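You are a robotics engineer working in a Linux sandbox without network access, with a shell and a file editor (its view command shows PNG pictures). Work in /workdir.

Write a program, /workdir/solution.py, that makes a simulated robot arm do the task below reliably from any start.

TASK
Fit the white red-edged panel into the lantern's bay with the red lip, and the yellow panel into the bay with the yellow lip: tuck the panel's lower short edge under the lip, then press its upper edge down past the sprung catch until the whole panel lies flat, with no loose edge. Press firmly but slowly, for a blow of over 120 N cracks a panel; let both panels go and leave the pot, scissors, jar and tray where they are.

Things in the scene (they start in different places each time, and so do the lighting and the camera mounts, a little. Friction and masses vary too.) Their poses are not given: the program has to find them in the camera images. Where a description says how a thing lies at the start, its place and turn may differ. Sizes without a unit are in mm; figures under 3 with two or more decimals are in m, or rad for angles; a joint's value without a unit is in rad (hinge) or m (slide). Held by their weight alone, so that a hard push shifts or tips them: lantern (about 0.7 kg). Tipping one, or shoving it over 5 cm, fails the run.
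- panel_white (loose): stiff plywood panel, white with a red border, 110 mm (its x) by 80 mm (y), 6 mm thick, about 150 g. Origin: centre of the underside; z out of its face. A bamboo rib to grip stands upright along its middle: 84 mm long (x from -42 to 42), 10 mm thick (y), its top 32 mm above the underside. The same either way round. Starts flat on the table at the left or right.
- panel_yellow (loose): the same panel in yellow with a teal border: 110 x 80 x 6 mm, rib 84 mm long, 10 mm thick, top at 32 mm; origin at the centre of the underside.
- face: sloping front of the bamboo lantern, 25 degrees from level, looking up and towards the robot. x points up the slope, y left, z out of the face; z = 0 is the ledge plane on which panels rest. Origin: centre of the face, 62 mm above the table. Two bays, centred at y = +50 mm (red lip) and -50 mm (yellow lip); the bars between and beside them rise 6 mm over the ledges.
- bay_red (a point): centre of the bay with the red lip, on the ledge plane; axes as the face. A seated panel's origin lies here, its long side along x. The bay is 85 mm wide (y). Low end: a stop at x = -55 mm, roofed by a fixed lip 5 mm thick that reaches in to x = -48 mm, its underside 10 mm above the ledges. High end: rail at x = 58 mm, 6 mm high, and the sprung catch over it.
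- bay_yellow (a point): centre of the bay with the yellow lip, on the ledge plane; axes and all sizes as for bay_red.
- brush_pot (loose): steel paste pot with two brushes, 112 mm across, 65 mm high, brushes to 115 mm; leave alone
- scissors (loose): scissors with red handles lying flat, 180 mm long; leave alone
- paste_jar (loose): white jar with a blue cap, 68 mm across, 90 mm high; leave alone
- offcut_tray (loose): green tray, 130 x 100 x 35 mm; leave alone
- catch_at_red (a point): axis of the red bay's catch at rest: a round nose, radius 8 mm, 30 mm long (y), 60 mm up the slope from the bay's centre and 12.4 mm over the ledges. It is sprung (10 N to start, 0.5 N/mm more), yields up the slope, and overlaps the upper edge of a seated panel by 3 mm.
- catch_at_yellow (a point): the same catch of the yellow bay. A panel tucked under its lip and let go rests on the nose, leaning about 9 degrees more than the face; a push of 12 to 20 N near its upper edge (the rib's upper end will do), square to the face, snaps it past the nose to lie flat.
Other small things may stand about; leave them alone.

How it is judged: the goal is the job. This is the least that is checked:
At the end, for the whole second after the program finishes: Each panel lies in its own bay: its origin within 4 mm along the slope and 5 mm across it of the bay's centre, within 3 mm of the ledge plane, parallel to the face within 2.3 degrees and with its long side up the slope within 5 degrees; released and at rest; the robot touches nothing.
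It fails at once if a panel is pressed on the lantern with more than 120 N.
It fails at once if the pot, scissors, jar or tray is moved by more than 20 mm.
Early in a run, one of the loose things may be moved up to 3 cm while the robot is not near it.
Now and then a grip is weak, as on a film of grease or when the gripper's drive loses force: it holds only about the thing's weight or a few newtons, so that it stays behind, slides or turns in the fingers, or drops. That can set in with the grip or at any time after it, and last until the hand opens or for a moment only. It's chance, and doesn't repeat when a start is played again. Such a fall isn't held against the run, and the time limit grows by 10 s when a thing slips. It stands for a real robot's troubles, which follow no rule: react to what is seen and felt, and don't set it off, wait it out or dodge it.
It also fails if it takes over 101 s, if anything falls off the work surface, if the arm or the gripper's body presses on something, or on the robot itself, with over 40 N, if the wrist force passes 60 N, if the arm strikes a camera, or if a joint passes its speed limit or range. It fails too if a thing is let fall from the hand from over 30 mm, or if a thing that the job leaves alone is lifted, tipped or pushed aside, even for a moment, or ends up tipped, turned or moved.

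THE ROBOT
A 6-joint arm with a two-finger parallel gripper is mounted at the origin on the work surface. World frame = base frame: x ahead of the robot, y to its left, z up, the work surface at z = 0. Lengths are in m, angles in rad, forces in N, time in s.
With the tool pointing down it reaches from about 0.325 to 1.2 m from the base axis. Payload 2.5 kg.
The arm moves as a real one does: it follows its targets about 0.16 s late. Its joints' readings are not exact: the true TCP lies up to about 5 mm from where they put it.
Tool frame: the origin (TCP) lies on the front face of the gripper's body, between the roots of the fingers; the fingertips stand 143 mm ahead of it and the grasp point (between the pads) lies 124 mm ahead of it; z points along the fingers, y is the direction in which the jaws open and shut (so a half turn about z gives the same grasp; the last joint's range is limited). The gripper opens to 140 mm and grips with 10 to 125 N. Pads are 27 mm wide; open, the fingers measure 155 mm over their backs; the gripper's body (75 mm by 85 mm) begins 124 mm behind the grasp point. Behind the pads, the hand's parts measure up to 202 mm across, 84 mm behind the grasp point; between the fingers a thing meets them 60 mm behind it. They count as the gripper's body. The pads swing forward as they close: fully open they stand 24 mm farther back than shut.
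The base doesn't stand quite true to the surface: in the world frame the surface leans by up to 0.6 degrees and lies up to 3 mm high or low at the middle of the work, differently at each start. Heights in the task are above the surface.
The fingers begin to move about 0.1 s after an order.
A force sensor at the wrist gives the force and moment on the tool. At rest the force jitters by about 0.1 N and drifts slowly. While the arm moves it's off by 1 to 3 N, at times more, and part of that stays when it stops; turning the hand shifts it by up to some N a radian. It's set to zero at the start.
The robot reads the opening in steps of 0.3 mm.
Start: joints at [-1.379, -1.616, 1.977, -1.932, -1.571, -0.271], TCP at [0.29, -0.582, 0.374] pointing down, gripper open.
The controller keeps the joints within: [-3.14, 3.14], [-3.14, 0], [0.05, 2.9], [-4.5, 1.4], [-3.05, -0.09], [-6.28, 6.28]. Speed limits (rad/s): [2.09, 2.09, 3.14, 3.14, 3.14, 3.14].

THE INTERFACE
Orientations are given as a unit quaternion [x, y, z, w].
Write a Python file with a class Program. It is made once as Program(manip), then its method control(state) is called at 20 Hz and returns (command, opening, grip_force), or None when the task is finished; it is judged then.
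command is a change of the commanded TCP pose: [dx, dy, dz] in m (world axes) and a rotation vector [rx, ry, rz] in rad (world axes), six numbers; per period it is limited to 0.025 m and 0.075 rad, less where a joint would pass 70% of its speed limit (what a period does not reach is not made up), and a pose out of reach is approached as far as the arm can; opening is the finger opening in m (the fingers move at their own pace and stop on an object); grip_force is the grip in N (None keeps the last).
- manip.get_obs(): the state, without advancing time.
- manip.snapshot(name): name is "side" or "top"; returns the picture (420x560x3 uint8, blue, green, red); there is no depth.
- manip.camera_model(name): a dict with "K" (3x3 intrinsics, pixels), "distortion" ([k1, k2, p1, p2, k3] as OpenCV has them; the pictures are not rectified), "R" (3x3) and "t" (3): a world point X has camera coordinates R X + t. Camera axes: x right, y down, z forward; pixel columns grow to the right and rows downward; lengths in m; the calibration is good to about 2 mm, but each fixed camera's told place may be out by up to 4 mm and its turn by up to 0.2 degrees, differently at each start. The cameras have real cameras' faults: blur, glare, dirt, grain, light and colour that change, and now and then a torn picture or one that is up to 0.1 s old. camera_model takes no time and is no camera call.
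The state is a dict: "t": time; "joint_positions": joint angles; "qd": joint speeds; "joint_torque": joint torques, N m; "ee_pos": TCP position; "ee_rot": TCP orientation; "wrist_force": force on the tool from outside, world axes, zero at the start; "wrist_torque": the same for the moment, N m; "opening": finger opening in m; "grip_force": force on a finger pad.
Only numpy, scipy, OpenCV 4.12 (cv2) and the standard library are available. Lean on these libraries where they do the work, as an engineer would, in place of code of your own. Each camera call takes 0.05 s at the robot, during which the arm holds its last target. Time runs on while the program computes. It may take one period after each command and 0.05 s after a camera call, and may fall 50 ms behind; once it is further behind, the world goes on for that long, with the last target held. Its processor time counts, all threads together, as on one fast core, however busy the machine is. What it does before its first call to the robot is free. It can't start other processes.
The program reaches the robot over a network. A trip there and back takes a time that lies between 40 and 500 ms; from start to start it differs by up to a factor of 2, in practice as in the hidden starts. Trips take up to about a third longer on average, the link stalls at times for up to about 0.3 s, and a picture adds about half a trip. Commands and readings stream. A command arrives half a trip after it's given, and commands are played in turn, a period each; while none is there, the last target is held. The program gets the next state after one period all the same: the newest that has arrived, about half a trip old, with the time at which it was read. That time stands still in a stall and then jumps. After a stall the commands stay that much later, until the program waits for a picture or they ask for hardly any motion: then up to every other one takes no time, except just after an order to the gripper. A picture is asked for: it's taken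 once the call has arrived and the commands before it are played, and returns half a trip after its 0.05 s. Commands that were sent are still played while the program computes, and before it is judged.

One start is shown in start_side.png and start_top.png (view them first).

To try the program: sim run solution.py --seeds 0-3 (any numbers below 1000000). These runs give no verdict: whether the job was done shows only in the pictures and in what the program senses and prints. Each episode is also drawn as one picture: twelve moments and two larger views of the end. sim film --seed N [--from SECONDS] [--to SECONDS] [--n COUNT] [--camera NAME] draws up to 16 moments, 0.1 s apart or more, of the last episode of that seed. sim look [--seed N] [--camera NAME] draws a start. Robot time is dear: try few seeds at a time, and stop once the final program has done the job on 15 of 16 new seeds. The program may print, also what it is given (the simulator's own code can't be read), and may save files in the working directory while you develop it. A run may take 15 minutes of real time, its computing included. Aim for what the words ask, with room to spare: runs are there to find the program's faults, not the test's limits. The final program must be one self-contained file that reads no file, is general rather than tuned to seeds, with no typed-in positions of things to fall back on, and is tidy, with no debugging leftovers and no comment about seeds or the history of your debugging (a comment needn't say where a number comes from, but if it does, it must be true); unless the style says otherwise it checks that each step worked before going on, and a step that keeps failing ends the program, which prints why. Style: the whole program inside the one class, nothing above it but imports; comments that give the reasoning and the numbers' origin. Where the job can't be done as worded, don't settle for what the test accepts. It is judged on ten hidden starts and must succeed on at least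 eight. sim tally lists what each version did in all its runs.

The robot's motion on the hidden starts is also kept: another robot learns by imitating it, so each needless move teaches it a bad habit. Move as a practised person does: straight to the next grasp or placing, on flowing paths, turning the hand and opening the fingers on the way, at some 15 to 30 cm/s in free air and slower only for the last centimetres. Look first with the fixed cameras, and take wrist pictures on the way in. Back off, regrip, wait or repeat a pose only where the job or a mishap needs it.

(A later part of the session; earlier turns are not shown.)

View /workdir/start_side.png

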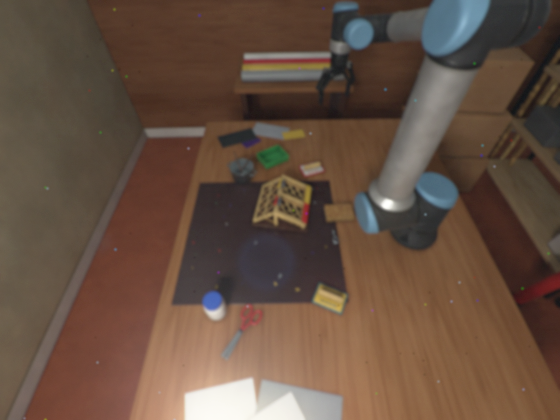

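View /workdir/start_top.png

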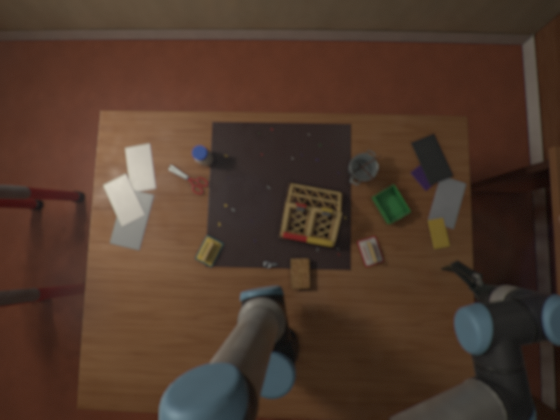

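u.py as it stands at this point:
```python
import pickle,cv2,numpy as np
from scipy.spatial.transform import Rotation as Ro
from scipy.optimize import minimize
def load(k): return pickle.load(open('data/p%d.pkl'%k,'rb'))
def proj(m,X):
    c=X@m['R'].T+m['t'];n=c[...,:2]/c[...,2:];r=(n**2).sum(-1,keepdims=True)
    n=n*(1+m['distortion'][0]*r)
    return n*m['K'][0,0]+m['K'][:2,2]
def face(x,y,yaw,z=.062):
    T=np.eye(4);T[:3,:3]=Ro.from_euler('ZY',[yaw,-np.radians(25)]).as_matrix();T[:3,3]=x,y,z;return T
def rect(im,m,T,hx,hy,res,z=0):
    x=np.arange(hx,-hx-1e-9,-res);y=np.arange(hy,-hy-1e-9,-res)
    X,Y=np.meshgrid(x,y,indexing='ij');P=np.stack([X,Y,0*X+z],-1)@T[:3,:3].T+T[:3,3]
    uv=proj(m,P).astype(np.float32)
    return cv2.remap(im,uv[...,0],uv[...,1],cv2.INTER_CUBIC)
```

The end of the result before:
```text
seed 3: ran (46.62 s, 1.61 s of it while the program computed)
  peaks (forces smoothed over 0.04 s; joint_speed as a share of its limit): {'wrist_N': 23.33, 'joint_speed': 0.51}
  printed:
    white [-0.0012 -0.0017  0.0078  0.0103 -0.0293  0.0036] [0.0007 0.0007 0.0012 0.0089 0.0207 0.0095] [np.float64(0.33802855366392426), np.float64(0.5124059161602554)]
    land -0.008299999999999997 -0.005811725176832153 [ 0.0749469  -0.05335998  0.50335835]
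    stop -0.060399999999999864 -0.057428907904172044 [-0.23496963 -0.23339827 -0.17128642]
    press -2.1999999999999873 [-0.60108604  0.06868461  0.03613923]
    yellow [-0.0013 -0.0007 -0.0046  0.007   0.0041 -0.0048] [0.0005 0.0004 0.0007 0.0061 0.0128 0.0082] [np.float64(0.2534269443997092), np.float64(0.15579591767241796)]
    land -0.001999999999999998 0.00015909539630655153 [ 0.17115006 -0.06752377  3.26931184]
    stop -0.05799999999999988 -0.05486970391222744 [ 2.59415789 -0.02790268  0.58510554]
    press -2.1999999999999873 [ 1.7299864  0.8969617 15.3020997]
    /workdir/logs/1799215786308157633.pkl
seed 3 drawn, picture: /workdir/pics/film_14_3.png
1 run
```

```bash
cd /workdir; cat > pl.py <<'E'
import pickle,sys,glob,numpy as np,cv2
from scipy.spatial.transform import Rotation as Ro
f=sorted(glob.glob('logs/*.pkl'))[int(sys.argv[1]) if len(sys.argv)>1 else -1]
log,notes=pickle.load(open(f,'rb'));np.set_printoptions(precision=1,suppress=True,linewidth=200)
ims=[]
for i,k,v in notes:
    if k=='pre':ims.append([cv2.resize(w['image'][130:350,150:430],(560,440)) for w in v])
    if k in('hover','after'):ims.append([cv2.resize(w['image'][190:300,210:350] if w['camera']=='side' else w['image'][170:280,210:350],(560,440),interpolation=cv2.INTER_CUBIC) for w in v[1]])
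a=np.vstack([np.hstack([np.vstack(x) for x in ims[j:j+3]]) for j in(0,3)])
cv2.imwrite('/tmp/a.png',np.clip(a**.8*255,0,255).astype(np.uint8))
B=[v for i,k,v in notes if k=='L'][0];ph={i:v for i,k,v in notes if k=='ph'}
for i,(s,T) in enumerate(log):
    if i in ph:print(ph[i])
    if i%4==0:print('%.2f'%s['t'],(s['ee_pos']-B[:3,3])@B[:3,:3]*1e3,(T[:3,3]-s['ee_pos'])@B[:3,:3]*1e3,s['wrist_force']@B[:3,:3],s['wrist_torque']@B[:3,:3]*10,'%.1f %.0f'%(s['opening']*1e3,s['grip_force']))
E
python3 pl.py
```

View /tmp/a.png

View /workdir/pics/film_14_3.png

```text
go
0.00 [-187.3 -577.6  432. ] [0.2 0.1 1.7] [0. 0. 0.] [-0.   0.   0.1] 140.0 0
2.11 [-187.3 -577.6  432. ] [12. 17.  6.] [-0.1 -0.1  0.1] [-0.  -0.1 -0. ] 140.0 0
2.30 [-186.7 -576.8  434.7] [ 35.2  53.  -22.1] [-0.4 -0.9 -1.1] [-0.9  0.4  0.3] 119.7 0
2.50 [-175.3 -560.9  436.2] [ 46.7  74.6 -58.3] [-0.9 -1.8  0.8] [-1.   1.3  0.6] 69.7 0
2.70 [-152.9 -526.7  413.8] [ 44.8  75.9 -74. ] [ 0.1  0.  -1.4] [-0.   0.2  0. ] 40.0 0
2.88 [-131.9 -492.5  383.1] [ 41.4  75.3 -84.4] [-0.4 -0.9 -0.6] [ 0.1 -0.1  0. ] 40.0 0
3.10 [-110.  -454.9  343.4] [ 32.1  67.  -87.8] [-1.8 -1.1  0.4] [-0.1 -0.1  0.1] 40.0 0
3.30 [ -92.3 -421.6  303. ] [ 17.5  50.7 -81.6] [ 0.8 -1.6 -0.6] [ 0.1 -0.2  0. ] 40.0 0
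3.49 [ -79.9 -393.2  262.4] [  1.   27.1 -61.2] [ 0.6 -1.4 -0.2] [ 0.6 -0.9 -0.1] 40.0 0
3.70 [ -75.5 -373.6  225.7] [ -4.5   7.6 -27.4] [ 0.9 -0.9 -1.1] [ 0.6 -0.8 -0.3] 40.0 0
down
4.59 [ -80.  -366.   198.4] [-2.2 -0.  -4.8] [ 0.3 -1.7 -0.1] [-0.1 -0.1  0.2] 40.0 0
4.78 [ -80.  -366.   198.4] [ -9.    0.  -19.2] [ 0.4 -1.8 -0.1] [-0.1  0.   0.1] 40.0 0
4.98 [ -82.5 -366.1  192.8] [-13.    0.1 -27.8] [-0.  -1.4 -0.3] [-0. -0.  0.] 40.0 0
5.19 [ -88.7 -366.   179.7] [-11.1   0.  -23.8] [ 0.5 -1.5  0.1] [-0.  -0.1  0.1] 40.0 0
5.39 [ -94.7 -366.   166.8] [ -6.4   0.  -13.7] [ 0.3 -1.6 -0.3] [-0.2 -0.1  0.2] 40.0 0
5.60 [ -99.4 -366.   156.8] [-1.7 -0.  -3.8] [ 0.2 -1.7 -0.6] [-0.2 -0.2  0.1] 40.0 0
5.79 [-101.  -365.9  153.5] [-0.1 -0.  -0.4] [ 0.2 -1.5 -0.4] [-0.1 -0.1  0.2] 23.9 0
6.00 [-100.7 -366.3  153.4] [-0.4  0.3 -0.3] [2.7 0.4 8.6] [ 6.1  3.8 -2.9] 6.4 61
6.20 [-101.  -366.1  153.2] [-0.1  0.1 -0.1] [ 0.8 -1.9  0.1] [-0.9 -1.3  0.6] 9.7 4
carry
6.38 [-101.  -366.   153.1] [0.7 0.1 1.5] [ 0.8 -1.9 -0. ] [-0.9 -1.3  0.6] 10.0 4
6.59 [-101.1 -366.   153.1] [11.2  0.9 23.7] [ 1.  -1.8 -0.1] [-1.  -1.4  0.6] 10.0 4
6.80 [-100.  -365.9  155.7] [32.6 18.9 61.8] [-0.4 -1.9 -1.8] [-0.4 -0.6  0.3] 9.7 3
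6.98 [ -91.4 -364.9  173.7] [44.3 62.6 69.1] [-0.1 -1.6 -1.9] [-0.8  0.1  0.6] 0.3 0
7.19 [ -69.7 -348.3  212.1] [37.8 98.4 41.6] [ 0.3 -3.3 -0.1] [-1.8  0.5  1. ] 0.0 0
7.32 [ -56.2 -324.4  231.2] [ 36.4 129.1  26. ] [ 0.1 -2.7  0.8] [-1.7  2.1  0.8] 0.0 0
7.59 [ -34.5 -259.9  251.7] [ 24.4 119.7   3.7] [-0.2 -2.5  0.1] [-2.5  6.1  1.2] 0.0 0
7.80 [ -22.5 -210.3  256.2] [ 20.2 125.3  -6.8] [-0.7 -5.   1.3] [-2.4  8.5  1.1] 0.0 0
8.00 [ -12.2 -156.   255.6] [ 15.2 125.6 -17.1] [-0.6 -3.   1. ] [-1.9 10.9  1. ] 0.0 0
8.20 [  -3.8 -101.   250.5] [  8.4 118.  -28.2] [-1.7 -3.4  0.9] [-1.4 12.9  0.7] 0.0 0
8.40 [  2.2 -46.3 240.9] [ -1.1  90.5 -37.1] [-0.8 -4.3  1.8] [-0.7 14.1  0.4] 0.0 0
8.60 [  4.7   3.6 226.4] [ -8.8  46.4 -36.2] [-0. -2.  1.] [ 0.8 14.8  0.5] 0.0 0
8.80 [  2.4  36.6 208.8] [ -6.6  13.4 -18.8] [-1.  -1.8  0.6] [ 1.1 15.2  0.5] 0.0 0
look
8.99 [ -2.5  48.3 194.1] [-2.2  1.9 -5.8] [-0.5 -2.7 -0.4] [ 0.4 16.2  0.3] 0.0 0
9.99 [ -4.2  50.  190. ] [ -3.7   0.9 -11.1] [-1.1 -3.   0.5] [-0.3 15.5  0. ] 0.0 0
10.20 [ -5.1  50.3 187. ] [ -5.4   1.3 -15.8] [-0.8 -3.1  1.1] [-0.2 15.4  0.1] 0.0 0
land
10.40 [ -8.1  51.  178.4] [-2.9  0.7 -8.6] [-1.  -2.7  0.1] [-0.2 15.7  0.1] 0.0 0
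10.59 [-10.3  51.5 171.8] [-0.7  0.2 -2. ] [-1.  -2.8  0.2] [-0.1 15.7  0.1] 0.0 0
10.80 [-11.   51.7 169.9] [-0.   0.  -0.1] [-0.7 -2.9  0.5] [-0.3 15.5  0.1] 0.0 0
11.00 [-11.   51.7 169.8] [ 0.  -0.  -1.2] [-0.5 -3.   0.4] [-0.3 15.5  0.1] 0.0 0
11.20 [-11.   51.7 169.6] [-0.  -0.  -2.2] [-0.6 -2.8  0.6] [-0.3 15.4  0.1] 0.0 0
11.40 [-11.   51.7 168.8] [ 0.  -0.  -2.7] [-0.7 -2.8  0.3] [-0.3 15.5  0.2] 0.0 0
11.57 [-11.   51.7 167.9] [ 0.   0.  -2.9] [-1.1 -2.8  0.6] [-0.2 15.4  0.2] 0.0 0
11.78 [-11.   51.7 166.7] [ 0.   0.  -2.9] [-1.3 -3.1  0.5] [-0.3 15.5  0.1] 0.0 0
12.00 [-11.   51.7 165.4] [ 0.  -0.  -2.8] [-0.5 -2.7  0.4] [-0.2 15.4  0.1] 0.0 0
12.18 [-11.   51.7 164.3] [ 0.   0.  -2.9] [-0.4 -2.8  0.6] [-0.3 15.4  0.1] 0.0 0
12.40 [-11.   51.7 163. ] [-0.  -0.  -2.8] [-0.6 -3.1  0.8] [-0.2 15.4  0.1] 0.0 0
12.60 [-11.   51.7 161.8] [ 0.  -0.  -2.8] [-0.7 -2.9  0.7] [-0.2 15.5  0.1] 0.0 0
12.79 [-11.   51.7 160.6] [ 0.   0.  -2.8] [-0.7 -3.   0.8] [-0.2 15.5  0. ] 0.0 0
12.99 [-11.   51.7 159.4] [-0.   0.  -2.8] [-0.8 -2.8  0.3] [-0.3 15.5  0.1] 0.0 0
13.18 [-11.   51.7 158.3] [ 0.  -0.  -2.9] [-0.7 -2.9  0.5] [-0.3 15.4  0. ] 0.0 0
13.40 [-11.   51.7 157. ] [ 0.  -0.  -2.5] [-0.7 -3.   0.6] [-0.1 15.5  0.1] 0.0 0
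13.60 [-11.   51.7 155.8] [-0.   0.  -1.3] [-0.9 -2.9  0.1] [-0.2 15.4  0.1] 0.0 0
13.78 [-11.   51.7 154.8] [ 0.   0.  -0.3] [-0.9 -3.2  0.7] [-0.3 15.4  0.1] 0.0 0
13.98 [-11.   51.7 154.5] [0.  0.  3.5] [-0.9 -2.8  0.6] [-0.2 15.4  0.2] 0.0 0
14.20 [-11.   51.7 154.6] [0.  0.  3.4] [-1.  -2.7 -0.1] [-0.3 15.6  0.1] 0.0 0
14.38 [-11.   51.7 157.1] [0.  0.  0.9] [-0.7 -2.7  0.6] [-0.3 15.3  0.1] 0.0 0
slide
14.60 [-11.   51.7 157.9] [-0.8  0.  -0.1] [-1.1 -3.   0.4] [-0.2 15.5  0.1] 0.0 0
14.80 [-11.1  51.7 157.9] [-1.6  0.  -0.2] [-0.8 -3.1  0.4] [-0.3 15.5  0.2] 0.0 0
14.98 [-11.7  51.7 157.8] [-1.8 -0.  -0.3] [-0.8 -3.   0.5] [-0.3 15.4  0.1] 0.0 0
15.18 [-12.5  51.7 157.7] [-1.9 -0.  -0.3] [-0.5 -3.   0.6] [-0.3 15.4  0.1] 0.0 0
15.40 [-13.5  51.7 157.6] [-1.7 -0.  -0.3] [-0.8 -2.9  0.3] [-0.2 15.2  0. ] 0.0 0
15.60 [-14.3  51.7 157.4] [-1.7 -0.  -0.3] [-0.8 -2.5  0.1] [-0.2 15.2  0.1] 0.0 0
15.78 [-15.1  51.7 157.3] [-1.8 -0.  -0.3] [-0.2 -2.9  0.3] [-0.2 15.   0.1] 0.0 0
15.99 [-16.   51.7 157.2] [-2.2 -0.  -0.2] [-0.6 -3.1  0.2] [-0.3 14.9  0.1] 0.0 0
16.20 [-16.9  51.7 157. ] [-2.9 -0.  -0.1] [-0.6 -3.   0.5] [-0.3 14.8  0.1] 0.0 0
16.40 [-18.   51.7 156.9] [-3.3  0.  -0. ] [-1.  -3.2  0.7] [-0.3 14.8  0.1] 0.0 0
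16.60 [-19.6  51.7 156.9] [-3.3  0.  -0. ] [-1.1 -2.6  0.3] [-0.2 14.8  0.1] 0.0 0
16.80 [-21.2  51.7 156.9] [-3.3 -0.  -0. ] [-0.8 -2.8 -0.1] [-0.3 14.8  0.1] 0.0 0
17.00 [-22.8  51.7 156.9] [-3.3 -0.  -0. ] [-0.7 -2.7  0.7] [-0.2 14.9  0.1] 0.0 0
17.20 [-24.4  51.7 156.9] [-3.3 -0.   0. ] [-0.3 -2.5  0.4] [-0.2 14.9  0.1] 0.0 0
17.38 [-25.8  51.7 156.9] [-1.9  0.  -0. ] [-0.4 -3.   0.4] [-0.2 14.7  0.1] 0.0 0
17.59 [-27.4  51.7 156.9] [-0.3 -0.   0. ] [-0.6 -2.7  0.2] [-0.3 14.9  0.2] 0.0 0
press
17.80 [-27.7  51.7 156.9] [ 4.1  0.  -0.2] [-0.6 -2.8  0.6] [-0.2 14.8  0.1] 0.0 0
17.99 [-27.7  51.7 156.9] [ 6.4 -0.  -0.7] [-0.7 -2.7  0.4] [-0.2 14.8  0.1] 0.0 0
18.20 [-24.3  51.7 156.7] [ 5.1  0.  -1. ] [-0.3 -3.3  0.5] [-0.3 14.5  0.1] 0.0 0
18.39 [-21.7  51.7 156.2] [ 4.8  0.  -1.1] [-0.7 -3.3  0.6] [-0.2 14.4  0.3] 0.0 0
18.59 [-19.4  51.7 155.7] [ 4.7  0.  -1.2] [-0.5 -2.8  0.4] [-0.2 14.1  0.1] 0.0 0
18.78 [-17.3  51.7 155.2] [ 4.8  0.  -1.3] [-0.7 -2.9  0.2] [-0.3 13.9  0.1] 0.0 0
18.98 [-15.   51.7 154.6] [ 4.8 -0.  -1.3] [-0.7 -2.7  0.7] [-0.2 13.7  0.1] 0.0 0
19.20 [-12.6  51.7 154. ] [ 4.6  0.  -1.4] [-0.6 -3.1  0. ] [-0.1 13.4  0.1] 0.0 0
19.40 [-10.4  51.7 153.3] [ 4.6  0.  -1.4] [-0.7 -3.4  0.2] [-0.3 13.1  0.2] 0.0 0
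19.60 [ -8.2  51.7 152.7] [ 4.6  0.  -1.5] [-0.7 -3.1  0.4] [-0.3 12.8  0.2] 0.0 0
19.80 [ -6.   51.7 152. ] [ 4.5  0.  -1.5] [-0.5 -3.1  0.4] [-0.2 12.5  0.1] 0.0 0
19.99 [ -3.9  51.7 151.3] [ 4.6  0.  -1.6] [-0.6 -2.6  0.6] [-0.2 12.2  0.2] 0.0 0
20.18 [ -1.8  51.7 150.5] [ 4.7 -0.  -1.7] [-0.8 -3.4  0.3] [-0.2 11.8  0.3] 0.0 0
20.40 [  0.5  51.7 149.7] [ 4.4  0.  -1.7] [-1.  -2.8  0.3] [-0.2 11.6  0.2] 0.0 0
20.60 [  2.7  51.7 148.8] [ 4.4 -0.  -1.8] [-0.6 -3.   0.4] [-0.2 11.2  0.2] 0.0 0
20.78 [  4.6  51.7 148.1] [ 4.6  0.  -1.9] [-0.9 -3.3  0.4] [-0.1 11.1  0.3] 0.0 0
21.00 [  6.9  51.7 147.1] [ 4.4  0.  -1.9] [-0.6 -2.6  0.5] [-0.2 10.8  0.2] 0.0 0
21.19 [  9.   51.7 146.2] [ 4.4  0.  -2. ] [-0.5 -2.5  0.1] [-0.2 10.5  0.2] 0.0 0
21.39 [ 11.1  51.7 145.3] [ 4.4 -0.  -2.1] [-0.6 -2.9  0.5] [-0.1 10.1  0.3] 0.0 0
21.58 [ 13.1  51.7 144.4] [ 3.4  0.  -1.7] [-0.5 -2.9  0.6] [-0.3  9.9  0.2] 0.0 0
21.80 [ 15.3  51.7 143.3] [ 1.2 -0.  -0.6] [-0.7 -3.1  0.3] [-0.3  9.6  0.3] 0.0 0
21.97 [ 16.4  51.7 142.8] [ 0.1  0.  -0.1] [-0.4 -2.7  0.3] [-0.2  9.2  0.2] 0.0 0
open
22.20 [ 16.5  51.7 142.7] [ 0. -0. -0.] [-0.8 -2.7  0.3] [-0.2  9.3  0.2] 0.0 0
22.40 [ 16.5  51.7 142.7] [ 0. -0. -0.] [-0.9 -2.9  0.3] [-0.2  9.3  0.3] 6.1 0
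22.60 [ 16.5  51.7 142.7] [ 0. -0. -0.] [-0.6 -2.9  0.5] [-0.2  9.3  0.2] 40.0 0
22.79 [ 16.5  51.7 142.7] [ 0. -0. -0.] [-0.6 -2.8  0.6] [-0.2  9.4  0.2] 40.0 0
23.00 [ 16.5  51.7 142.7] [ 0.7  0.  17.5] [-0.8 -2.9  0.4] [-0.2  9.4  0.3] 40.0 0
23.20 [ 16.5  51.6 143.7] [ 1.9  0.1 46.7] [-0.4 -2.7 -0.5] [-0.2  9.3  0.2] 40.0 0
23.40 [ 17.1  51.6 160.2] [ 1.7  0.1 42.5] [-0.1 -3.4 -0.5] [-0.3  9.3  0.2] 40.0 0
23.60 [ 18.5  51.6 187.4] [ 0.3  0.1 15.2] [-0.2 -3.1  0.5] [-0.2  9.2  0.3] 40.0 0
go
24.53 [ 18.8  51.7 202.7] [-1.5  5.6 16.2] [-0.3 -2.7  0.3] [-0.1  9.4  0.2] 40.0 0
24.73 [ 18.7  51.9 204.5] [-12.4  31.3  33.4] [-0.5 -3.4 -0.6] [-0.6  9.2  0.2] 40.0 0
24.93 [ 16.3  59.5 219.6] [-21.7  48.2  25.9] [ 0.2 -4.1  0.1] [-1.6  8.8  0.3] 40.0 0
25.13 [  7.   82.  236.1] [-24.   48.7  12.4] [-0.6 -2.5 -0. ] [ 0.3  8.4 -0. ] 40.0 0
25.33 [ -4.3 106.  244.4] [-25.4  47.4   3.6] [-0.5 -3.1  1.5] [ 1.   7.  -0.3] 40.0 0
25.53 [-16.1 129.1 247.9] [-28.5  48.3  -4.8] [-0.9 -3.5  0.4] [ 1.3  5.2 -0.4] 40.0 0
25.72 [-27.6 150.  247.8] [-35.2  50.9 -18.1] [-2.  -3.4  1.1] [ 1.2  3.6 -0.3] 40.0 0
25.91 [-41.3 172.6 243.9] [-37.   40.1 -35. ] [-1.2 -3.2  1.5] [ 0.9  2.2 -0.1] 40.0 0
26.13 [-61.  198.6 230. ] [-22.1  15.1 -30.2] [-1.4 -0.7  1.2] [ 0.7  0.9 -0.1] 40.0 0
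26.32 [-76.1 210.9 211.4] [ -6.9   2.8 -11.6] [-2.2 -2.  -0.1] [ 0.6  0.7 -0.1] 40.0 0
down
27.23 [-83.1 213.7 199.8] [ -5.6  -0.  -12. ] [-2.1 -2.3  1. ] [-0.   0.3  0.2] 40.0 0
27.40 [-83.2 213.7 199.3] [-12.2  -0.  -26. ] [-2.  -2.1  1.2] [0.  0.4 0.2] 40.0 0
27.62 [-88.3 213.7 188.3] [-12.7  -0.  -27.1] [-2.  -2.4  0.1] [-0.2  0.4  0.2] 40.0 0
27.82 [-94.8 213.7 174.3] [ -9.1  -0.  -19.4] [-2.2 -2.5  0.7] [-0.1  0.3  0.2] 40.0 0
28.02 [-100.3  213.7  162.7] [-3.8  0.  -8.2] [-2.6 -2.3  0.3] [-0.   0.3  0.3] 40.0 0
28.23 [-103.6  213.6  155.8] [-0.5  0.  -1.3] [-2.7 -2.8  0.1] [-0.   0.4  0.2] 40.0 0
28.43 [-103.7  213.7  154.8] [-0.5 -0.  -0.3] [-0.3 -2.3  8.1] [-0.5  4.   0.7] 6.7 60
28.62 [-103.6  213.7  154.8] [-0.5 -0.  -0.3] [-0.3 -2.5 11.7] [-0.3  9.5  0.5] 6.7 61
28.82 [-103.6  213.7  154.8] [-0.5 -0.  -0.3] [-0.5 -2.2 11.9] [-0.4  9.8  0.7] 6.7 61
carry
29.02 [-103.7  213.7  154.7] [ 3.9 -0.1  9.3] [-0.7 -1.7  1.7] [ 1.4 -3.9 -0.2] 7.6 46
29.21 [-103.9  213.7  154.6] [21.3 -3.6 43.6] [-2.  -2.   1.3] [ 0.5 -3.  -0.1] 9.4 13
29.43 [-99.7 213.5 164.5] [ 41.2 -25.8  70.2] [-3.6 -1.8 -1.6] [-0.1  0.3  0.3] 6.1 63
29.62 [-83.  209.  196.2] [ 39.8 -48.3  53.1] [-4.  -1.7 -2.4] [ 1.4  0.7 -0.5] 6.1 63
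29.82 [-60.2 189.  230.6] [ 29.9 -58.8  25.7] [-3.4 -2.4 -0.9] [ 1.3  2.4 -0.4] 6.1 63
30.02 [-44.8 163.7 246.9] [ 26.4 -68.5  11. ] [-2.5 -2.2  0.6] [ 2.4  5.4 -0.9] 6.1 63
30.23 [-31.1 132.3 255. ] [ 23.6 -78.2  -1.3] [-2.4 -3.4  0.3] [ 3.   9.  -1.1] 6.1 63
30.43 [-19.1  97.6 256.9] [ 21.2 -93.6 -16.9] [-1.8 -4.2 -1.3] [ 3.1 12.3 -1.1] 6.1 63
30.59 [ -9.8  64.2 253.8] [ 13.9 -98.2 -35.3] [-1.4 -4.1 -0.5] [ 2.8 14.9 -0.8] 6.1 63
30.82 [  1.3   8.7 239.5] [ -2.4 -57.7 -42.3] [-0.7 -3.1  0.6] [-0.2 17.4 -0.3] 6.1 63
31.00 [  3.8 -26.2 222.2] [ -8.  -23.8 -32.2] [-0.5 -3.6 -1.4] [-1.9 18.6 -0.4] 6.1 63
31.21 [ -0.2 -46.2 201. ] [ -4.   -3.8 -11.1] [-1.4 -3.  -1.3] [-1.4 19.4 -0.2] 6.1 63
look
32.26 [ -4.3 -49.9 189.8] [-5.   0.3 -4.2] [-1.5 -2.9 -1. ] [-0.2 19.4  0.1] 6.1 63
32.46 [ -4.6 -49.9 189.6] [-9.4  0.7 -7.8] [-1.5 -2.9 -0.9] [-0.3 19.2  0.1] 6.1 63
land
32.67 [ -9.1 -49.6 185.9] [-5.   0.3 -4.1] [-1. -3. -1.] [-0.2 19.5  0. ] 6.1 63
32.87 [-13.6 -49.3 182.3] [-0.6 -0.  -0.5] [-1.9 -3.1 -1.4] [-0.2 19.9  0.1] 6.1 63
33.07 [-14.3 -49.2 181.7] [ 0.1 -0.1 -0.2] [-1.1 -2.6 -1.1] [-0.2 19.4  0.2] 6.1 63
33.26 [-14.3 -49.2 181.7] [ 0.2 -0.1 -1.4] [-1.1 -2.8 -0.8] [-0.2 19.4  0.1] 6.1 63
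33.45 [-14.3 -49.2 181.4] [ 0.2 -0.1 -2.3] [-1. -3. -1.] [-0.2 19.3  0.1] 6.1 63
33.67 [-14.3 -49.2 180.2] [ 0.2 -0.  -2.4] [-1.3 -2.8 -1.4] [-0.2 19.4  0.2] 6.1 63
33.87 [-14.3 -49.2 179. ] [ 0.2 -0.1 -2.4] [-1.5 -2.7 -1.1] [-0.1 19.3  0.1] 6.1 63
34.06 [-14.3 -49.2 177.9] [ 0.2 -0.  -2.4] [-1.3 -3.  -1.2] [-0.3 19.4  0.2] 6.1 63
34.27 [-14.3 -49.2 176.6] [ 0.2 -0.1 -2.4] [-0.8 -3.  -1.2] [-0.2 19.4  0.1] 6.1 63
34.46 [-14.3 -49.2 175.5] [ 0.2 -0.1 -2.4] [-1.3 -2.8 -0.4] [-0.1 19.1  0. ] 6.1 63
34.67 [-14.1 -49.3 174.4] [-0.1  0.  -1.7] [-0.7 -1.9  6.2] [ 3.2 15.1  0.5] 6.1 64
34.86 [-13.8 -49.3 173.5] [-0.4  0.  -0.8] [-0.2 -0.5 13. ] [ 7.7 11.7  1.3] 6.1 64
35.05 [-13.6 -49.4 173.3] [-0.6  0.1  1. ] [ 0.2 -0.6 14.7] [7.4 8.1 1.6] 6.1 65
35.26 [-13.5 -49.4 173.3] [-0.6  0.1  2.7] [ 0.3 -0.9 14.8] [7.4 8.2 1.6] 6.1 65
35.46 [-13.9 -49.4 174.3] [-0.3  0.1  1.6] [-1.5 -2.7  4.7] [ 0.  17.3  0.4] 6.1 64
slide
35.65 [-14.3 -49.2 175.7] [-0.3 -0.   0.2] [-1.4 -3.  -1.1] [-0.2 19.4  0.1] 6.1 63
35.85 [-14.3 -49.2 175.8] [-1.  -0.1 -0. ] [-1.4 -2.8 -1. ] [-0.2 19.5  0.1] 6.1 63
36.07 [-14.7 -49.2 175.8] [-1.4 -0.1 -0.1] [-1.1 -2.9 -1. ] [-0.3 19.3  0.2] 6.1 63
36.27 [-15.5 -49.2 175.6] [-1.4 -0.1 -0.1] [-1.1 -2.8 -1.2] [-0.2 19.2  0.1] 6.1 63
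36.46 [-16.2 -49.2 175.5] [-1.5 -0.  -0.1] [-1.7 -3.  -0.8] [-0.2 19.1 -0. ] 6.1 63
36.67 [-17.  -49.2 175.4] [-1.5 -0.1 -0.2] [-1.5 -2.9 -0.8] [-0.2 18.9  0.1] 6.1 63
36.84 [-17.7 -49.2 175.3] [-1.6 -0.1 -0.2] [-1.7 -2.8 -0.9] [-0.2 18.9  0.1] 6.1 63
37.03 [-18.5 -49.2 175.2] [-1.6 -0.1 -0.2] [-1.2 -2.8 -1.1] [-0.2 18.8  0.1] 6.1 63
37.27 [-19.4 -49.2 175. ] [-2.3 -0.1 -0. ] [-1.  -3.  -1.1] [-0.2 18.6  0.1] 6.1 63
37.47 [-20.3 -49.3 174.9] [-3.  -0.   0.1] [-0.6 -3.  -1.1] [-0.2 18.4  0.2] 6.1 63
37.67 [-21.7 -49.2 174.9] [-3.1 -0.1  0.1] [-1.1 -3.2 -1.1] [-0.3 18.5  0.1] 6.1 63
37.86 [-23.1 -49.2 175. ] [-3.3 -0.   0. ] [ 0.7 -2.8 -0.8] [ 1.3 10.5  0.8] 6.1 63
38.06 [-24.6 -49.3 175. ] [-3.5  0.  -0. ] [ 0.7 -2.5 -0.5] [0.7 9.9 0.2] 6.1 63
38.26 [-25.9 -49.4 175.2] [-2.2  0.1 -0.2] [ 3.1 -2.6  2.2] [ 1.9  0.8 -0.2] 6.1 63
38.43 [-26.9 -49.5 175.4] [-1.2  0.2 -0.4] [ 4.8 -2.3  4.4] [ 2.3 -6.6 -0.4] 6.1 64
press
38.66 [-27.2 -49.5 175.5] [ 3.5  0.2 -0.7] [ 5.6 -2.2  4.8] [ 2.8 -8.  -0.5] 6.1 64
38.87 [-27.2 -49.5 175.5] [ 5.9  0.2 -1.2] [ 5.5 -2.2  4.8] [ 2.8 -8.2 -0.5] 6.1 64
39.04 [-24.9 -49.3 174.8] [ 6.   0.1 -1. ] [-1.9 -3.6  2.9] [-1.8 20.4  0.1] 6.1 64
39.23 [-22.1 -49.3 174.4] [ 5.6 -0.  -1. ] [-2.3 -2.7  2.6] [-0.5 21.   0.2] 6.1 64
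39.46 [-19.3 -49.3 173.8] [ 5.2 -0.  -1.1] [-2.4 -2.9  3. ] [-0.8 20.8  0.2] 6.1 64
39.67 [-16.7 -49.3 173.3] [ 5.   0.  -1.2] [-2.5 -2.9  1.7] [-0.3 19.3  0.1] 6.1 63
39.87 [-14.2 -49.3 172.9] [ 4.8  0.  -1.3] [-2.1 -2.7  5.6] [ 0.4 11.5  1.1] 6.1 64
40.03 [-11.9 -49.4 172.6] [ 5.   0.1 -1.7] [-1.4 -2.8  8.6] [0.9 6.2 1.5] 6.1 64
40.26 [ -9.  -49.4 172.1] [ 4.4  0.2 -1.8] [-0.1 -2.3  8.1] [ 0.9 -0.4  1.8] 6.1 64
40.47 [ -6.5 -49.4 171.3] [ 4.3  0.2 -1.8] [ 2.6 -3.1  2. ] [ 0.  -5.9  1.7] 6.1 63
40.67 [ -4.4 -49.3 170.5] [ 4.5  0.1 -1.7] [ 1.  -2.9 -0.6] [0.8 2.8 0.5] 6.1 63
40.87 [ -2.3 -49.3 169.6] [ 4.7  0.  -1.6] [ 0.4 -2.5 -0.2] [0.4 6.1 0.3] 6.1 63
41.07 [  0.  -49.3 168.8] [ 4.7  0.  -1.7] [ 0.1 -2.7 -0.8] [0.2 6.4 0.3] 6.1 63
41.26 [  2.3 -49.3 168.1] [ 4.8  0.  -1.8] [ 0.2 -3.1 -1.5] [-0.1  6.1  0.2] 6.1 63
41.46 [  4.2 -49.2 167.3] [ 5.2 -0.  -1.9] [-0.8 -3.2 -2.1] [-0.5 10.1 -0.1] 6.1 63
41.66 [  6.1 -49.1 166.2] [ 5.6 -0.1 -1.7] [-2.9 -2.9 -5.3] [-0.8 20.5 -0.4] 6.1 63
41.86 [  8.2 -49.1 165.2] [ 5.8 -0.2 -1.7] [-3.3 -3.8 -3.8] [-1.  22.1 -0. ] 6.1 63
42.07 [ 10.9 -49.2 164.5] [ 5.3 -0.1 -1.9] [-2.3 -3.2  1.9] [ 0.7 15.6  0.4] 6.1 63
42.27 [ 13.8 -49.3 164. ] [ 4.7  0.1 -2.4] [-1.  -2.4  9.5] [2.5 7.5 0.8] 6.1 64
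42.47 [ 16.7 -49.5 163.4] [ 2.9  0.2 -2.3] [ 0.1 -2.2 16.4] [ 3.5 -0.1  1.1] 6.1 65
42.67 [ 19.6 -49.7 162.8] [ 0.   0.4 -1.7] [ 1.9 -1.9 24.4] [ 4.3 -7.1  1.2] 6.1 66
42.86 [ 21.  -49.8 162.3] [-1.5  0.5 -1.2] [ 1.5 -2.5 22.4] [ 1.4 -5.4  1.5] 6.1 66
open
43.07 [ 21.3 -49.8 162.2] [-1.7  0.5 -1.2] [ 1.5 -2.8 23.5] [ 1.5 -5.9  1.6] 6.1 66
43.26 [ 21.2 -49.7 162.1] [-1.6  0.5 -1.1] [ 3.8 -2.3  2. ] [ 1.8 -1.8  0.5] 10.0 4
43.45 [ 19.6 -49.3 161.1] [-0. -0. -0.] [-0.9 -2.9  0.3] [-0.2  9.4  0.3] 40.0 0
43.67 [ 19.6 -49.3 161.1] [ 0.  0. -0.] [-0.7 -3.1  0.5] [-0.2  9.4  0.2] 40.0 0
43.85 [ 19.6 -49.3 161.1] [ 0.7 -0.  17.5] [-0.3 -3.   0.6] [-0.1  9.3  0.2] 40.0 0
44.07 [ 19.5 -49.3 162. ] [ 1.9  0.  46.7] [-1.  -3.  -0.4] [-0.2  9.4  0.2] 40.0 0
44.26 [ 20.1 -49.3 177.4] [ 1.8  0.  43.6] [-0.7 -3.  -0.4] [-0.2  9.3  0.1] 40.0 0
44.47 [ 21.5 -49.4 205.8] [ 0.4  0.1 15.2] [-0.4 -2.4  0.9] [-0.2  9.3  0.2] 40.0 0
/workdir/pl.py:10: RuntimeWarning: invalid value encountered in power
  cv2.imwrite('/tmp/a.png',np.clip(a**.8*255,0,255).astype(np.uint8))
/workdir/pl.py:10: RuntimeWarning: invalid value encountered in cast
  cv2.imwrite('/tmp/a.png',np.clip(a**.8*255,0,255).astype(np.uint8))
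```

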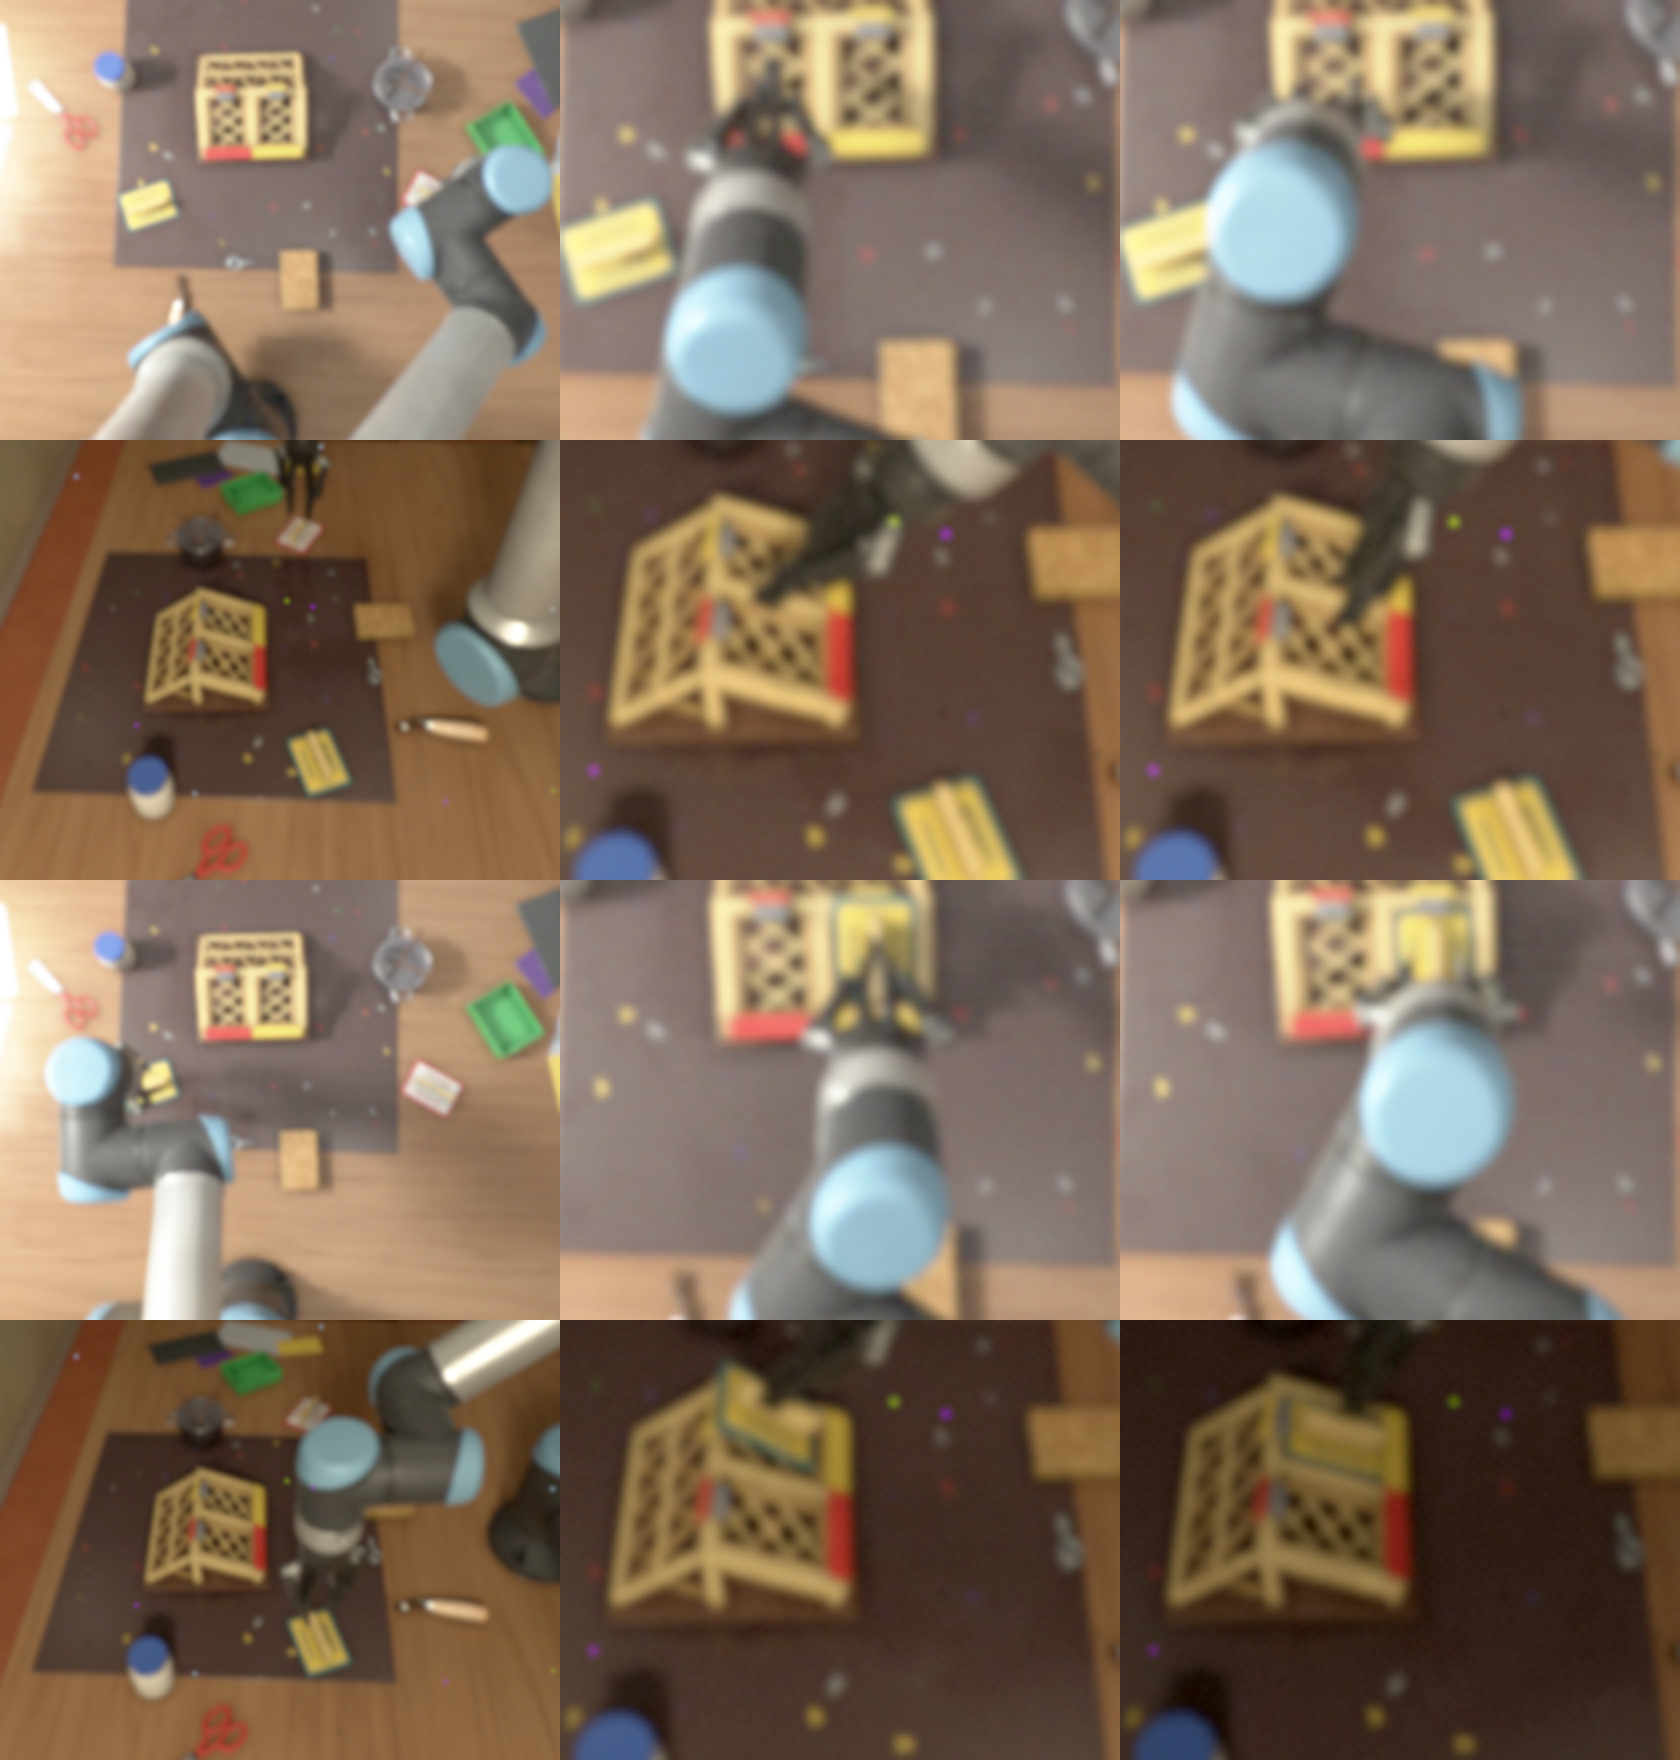

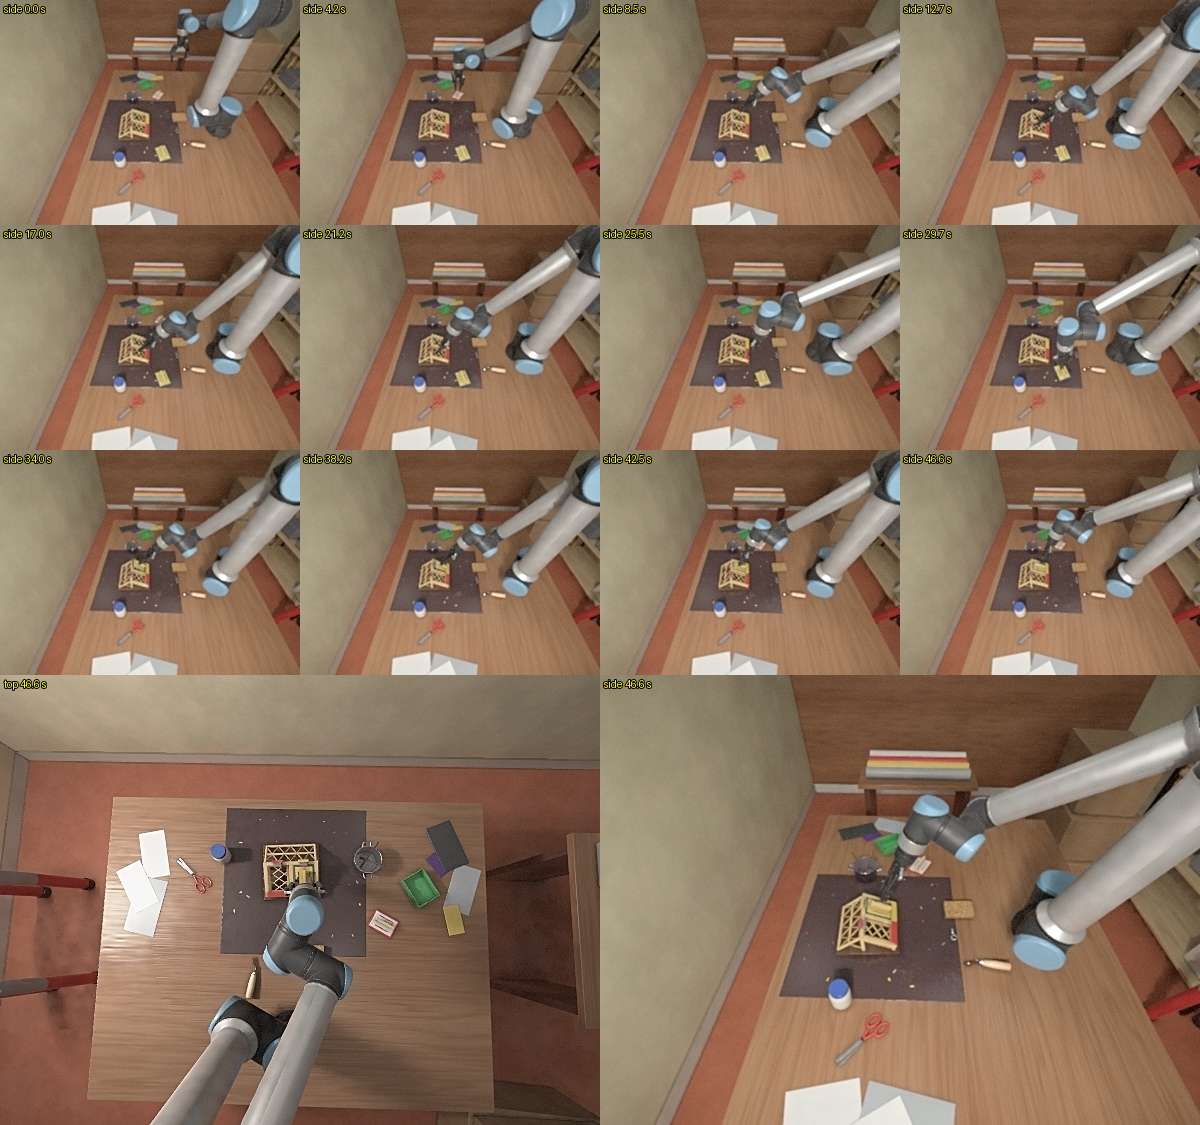

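```bash
cd /workdir; cat > probe2.py <<'E'
import numpy as np, pickle, time, os
class Program:
    def __init__(s,m): s.m=m
    def control(s,st):
        m=s.m;d={c:[] for c in('top','side')};d['t']=[]
        for c in ('top','side'): d[c+'_m']=m.camera_model(c)
        for i in range(22):
            for c in ('top','side'): d[c].append(m.snapshot(c))
            d['t'].append(m.get_obs()['t'])
        pickle.dump(d,open('/workdir/data/p%d.pkl'%len(os.listdir('/workdir/data')),'wb'))
E
sim run probe2.py --seeds 13 | head -1; sim run probe2.py --seeds 14 | head -1
cat > v4.py <<'E'
from u import *
W=[]
for k in(13,14):
    d=load(k);print(np.round(d['t'],1))
    for c in('top','side'):
        g=np.array([cv2.GaussianBlur(np.log(x.astype(np.float32).mean(2)+10),(0,0),1) for x in d[c]]);g=np.array([x-cv2.GaussianBlur(x,(0,0),6) for x in g])
        m=np.median(g,0);e=(abs(g-m)>.06).sum((1,2));print(k,c,e,[int(x.mean()) for x in d[c]])
        i=e.argmax();W.append(np.hstack([d[c][i],cv2.cvtColor(np.clip(128+(g[i]-m)*600,0,255).astype(np.uint8),cv2.COLOR_GRAY2BGR)]))
cv2.imwrite('/tmp/a.png',np.vstack(W))
E
python3 v4.py
```

View /tmp/a.png

```text
seed 13: ran (16.98 s)
seed 14: ran (14.02 s)
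[ 0.6  1.3  2.   2.7  3.4  4.1  4.8  5.5  6.2  7.   7.7  8.5  9.2  9.9
 10.6 11.3 12.  12.7 13.4 14.2 14.9 15.6]
13 top [222 110 158  94 145 364 167 124 277 220 150 183 130 179 117  79 140 212
 121 136 100 147] [105, 105, 106, 103, 105, 106, 109, 104, 106, 106, 104, 105, 105, 106, 106, 114, 105, 106, 102, 106, 100, 105]
13 side [   0    0 9690    0    0    0 3861    0  830    0    0    1    0  585
    0    0    0    0    0    0 3362    0] [57, 57, 28, 57, 55, 57, 35, 57, 80, 57, 57, 57, 57, 75, 57, 58, 57, 57, 57, 57, 36, 57]
[ 0.5  1.1  1.7  2.3  2.8  3.4  4.   4.6  5.2  5.7  6.3  6.9  7.5  8.
  8.6  9.2  9.8 10.4 10.9 11.5 12.1 12.6]
14 top [ 0  0  1  0  2  0 10  0  0  0  0  0 20 14  1  0  6  0  0  0  0  1] [121, 116, 116, 119, 119, 115, 115, 118, 114, 119, 119, 118, 110, 121, 118, 118, 114, 119, 114, 117, 117, 115]
14 side [3423   46 2297  189    2    2    9    5    0    9    6   15    9    8
   21    5    2   51   11 2233  204    0] [67, 105, 74, 84, 96, 96, 97, 96, 97, 97, 96, 97, 97, 97, 96, 97, 97, 106, 97, 123, 112, 97]
```

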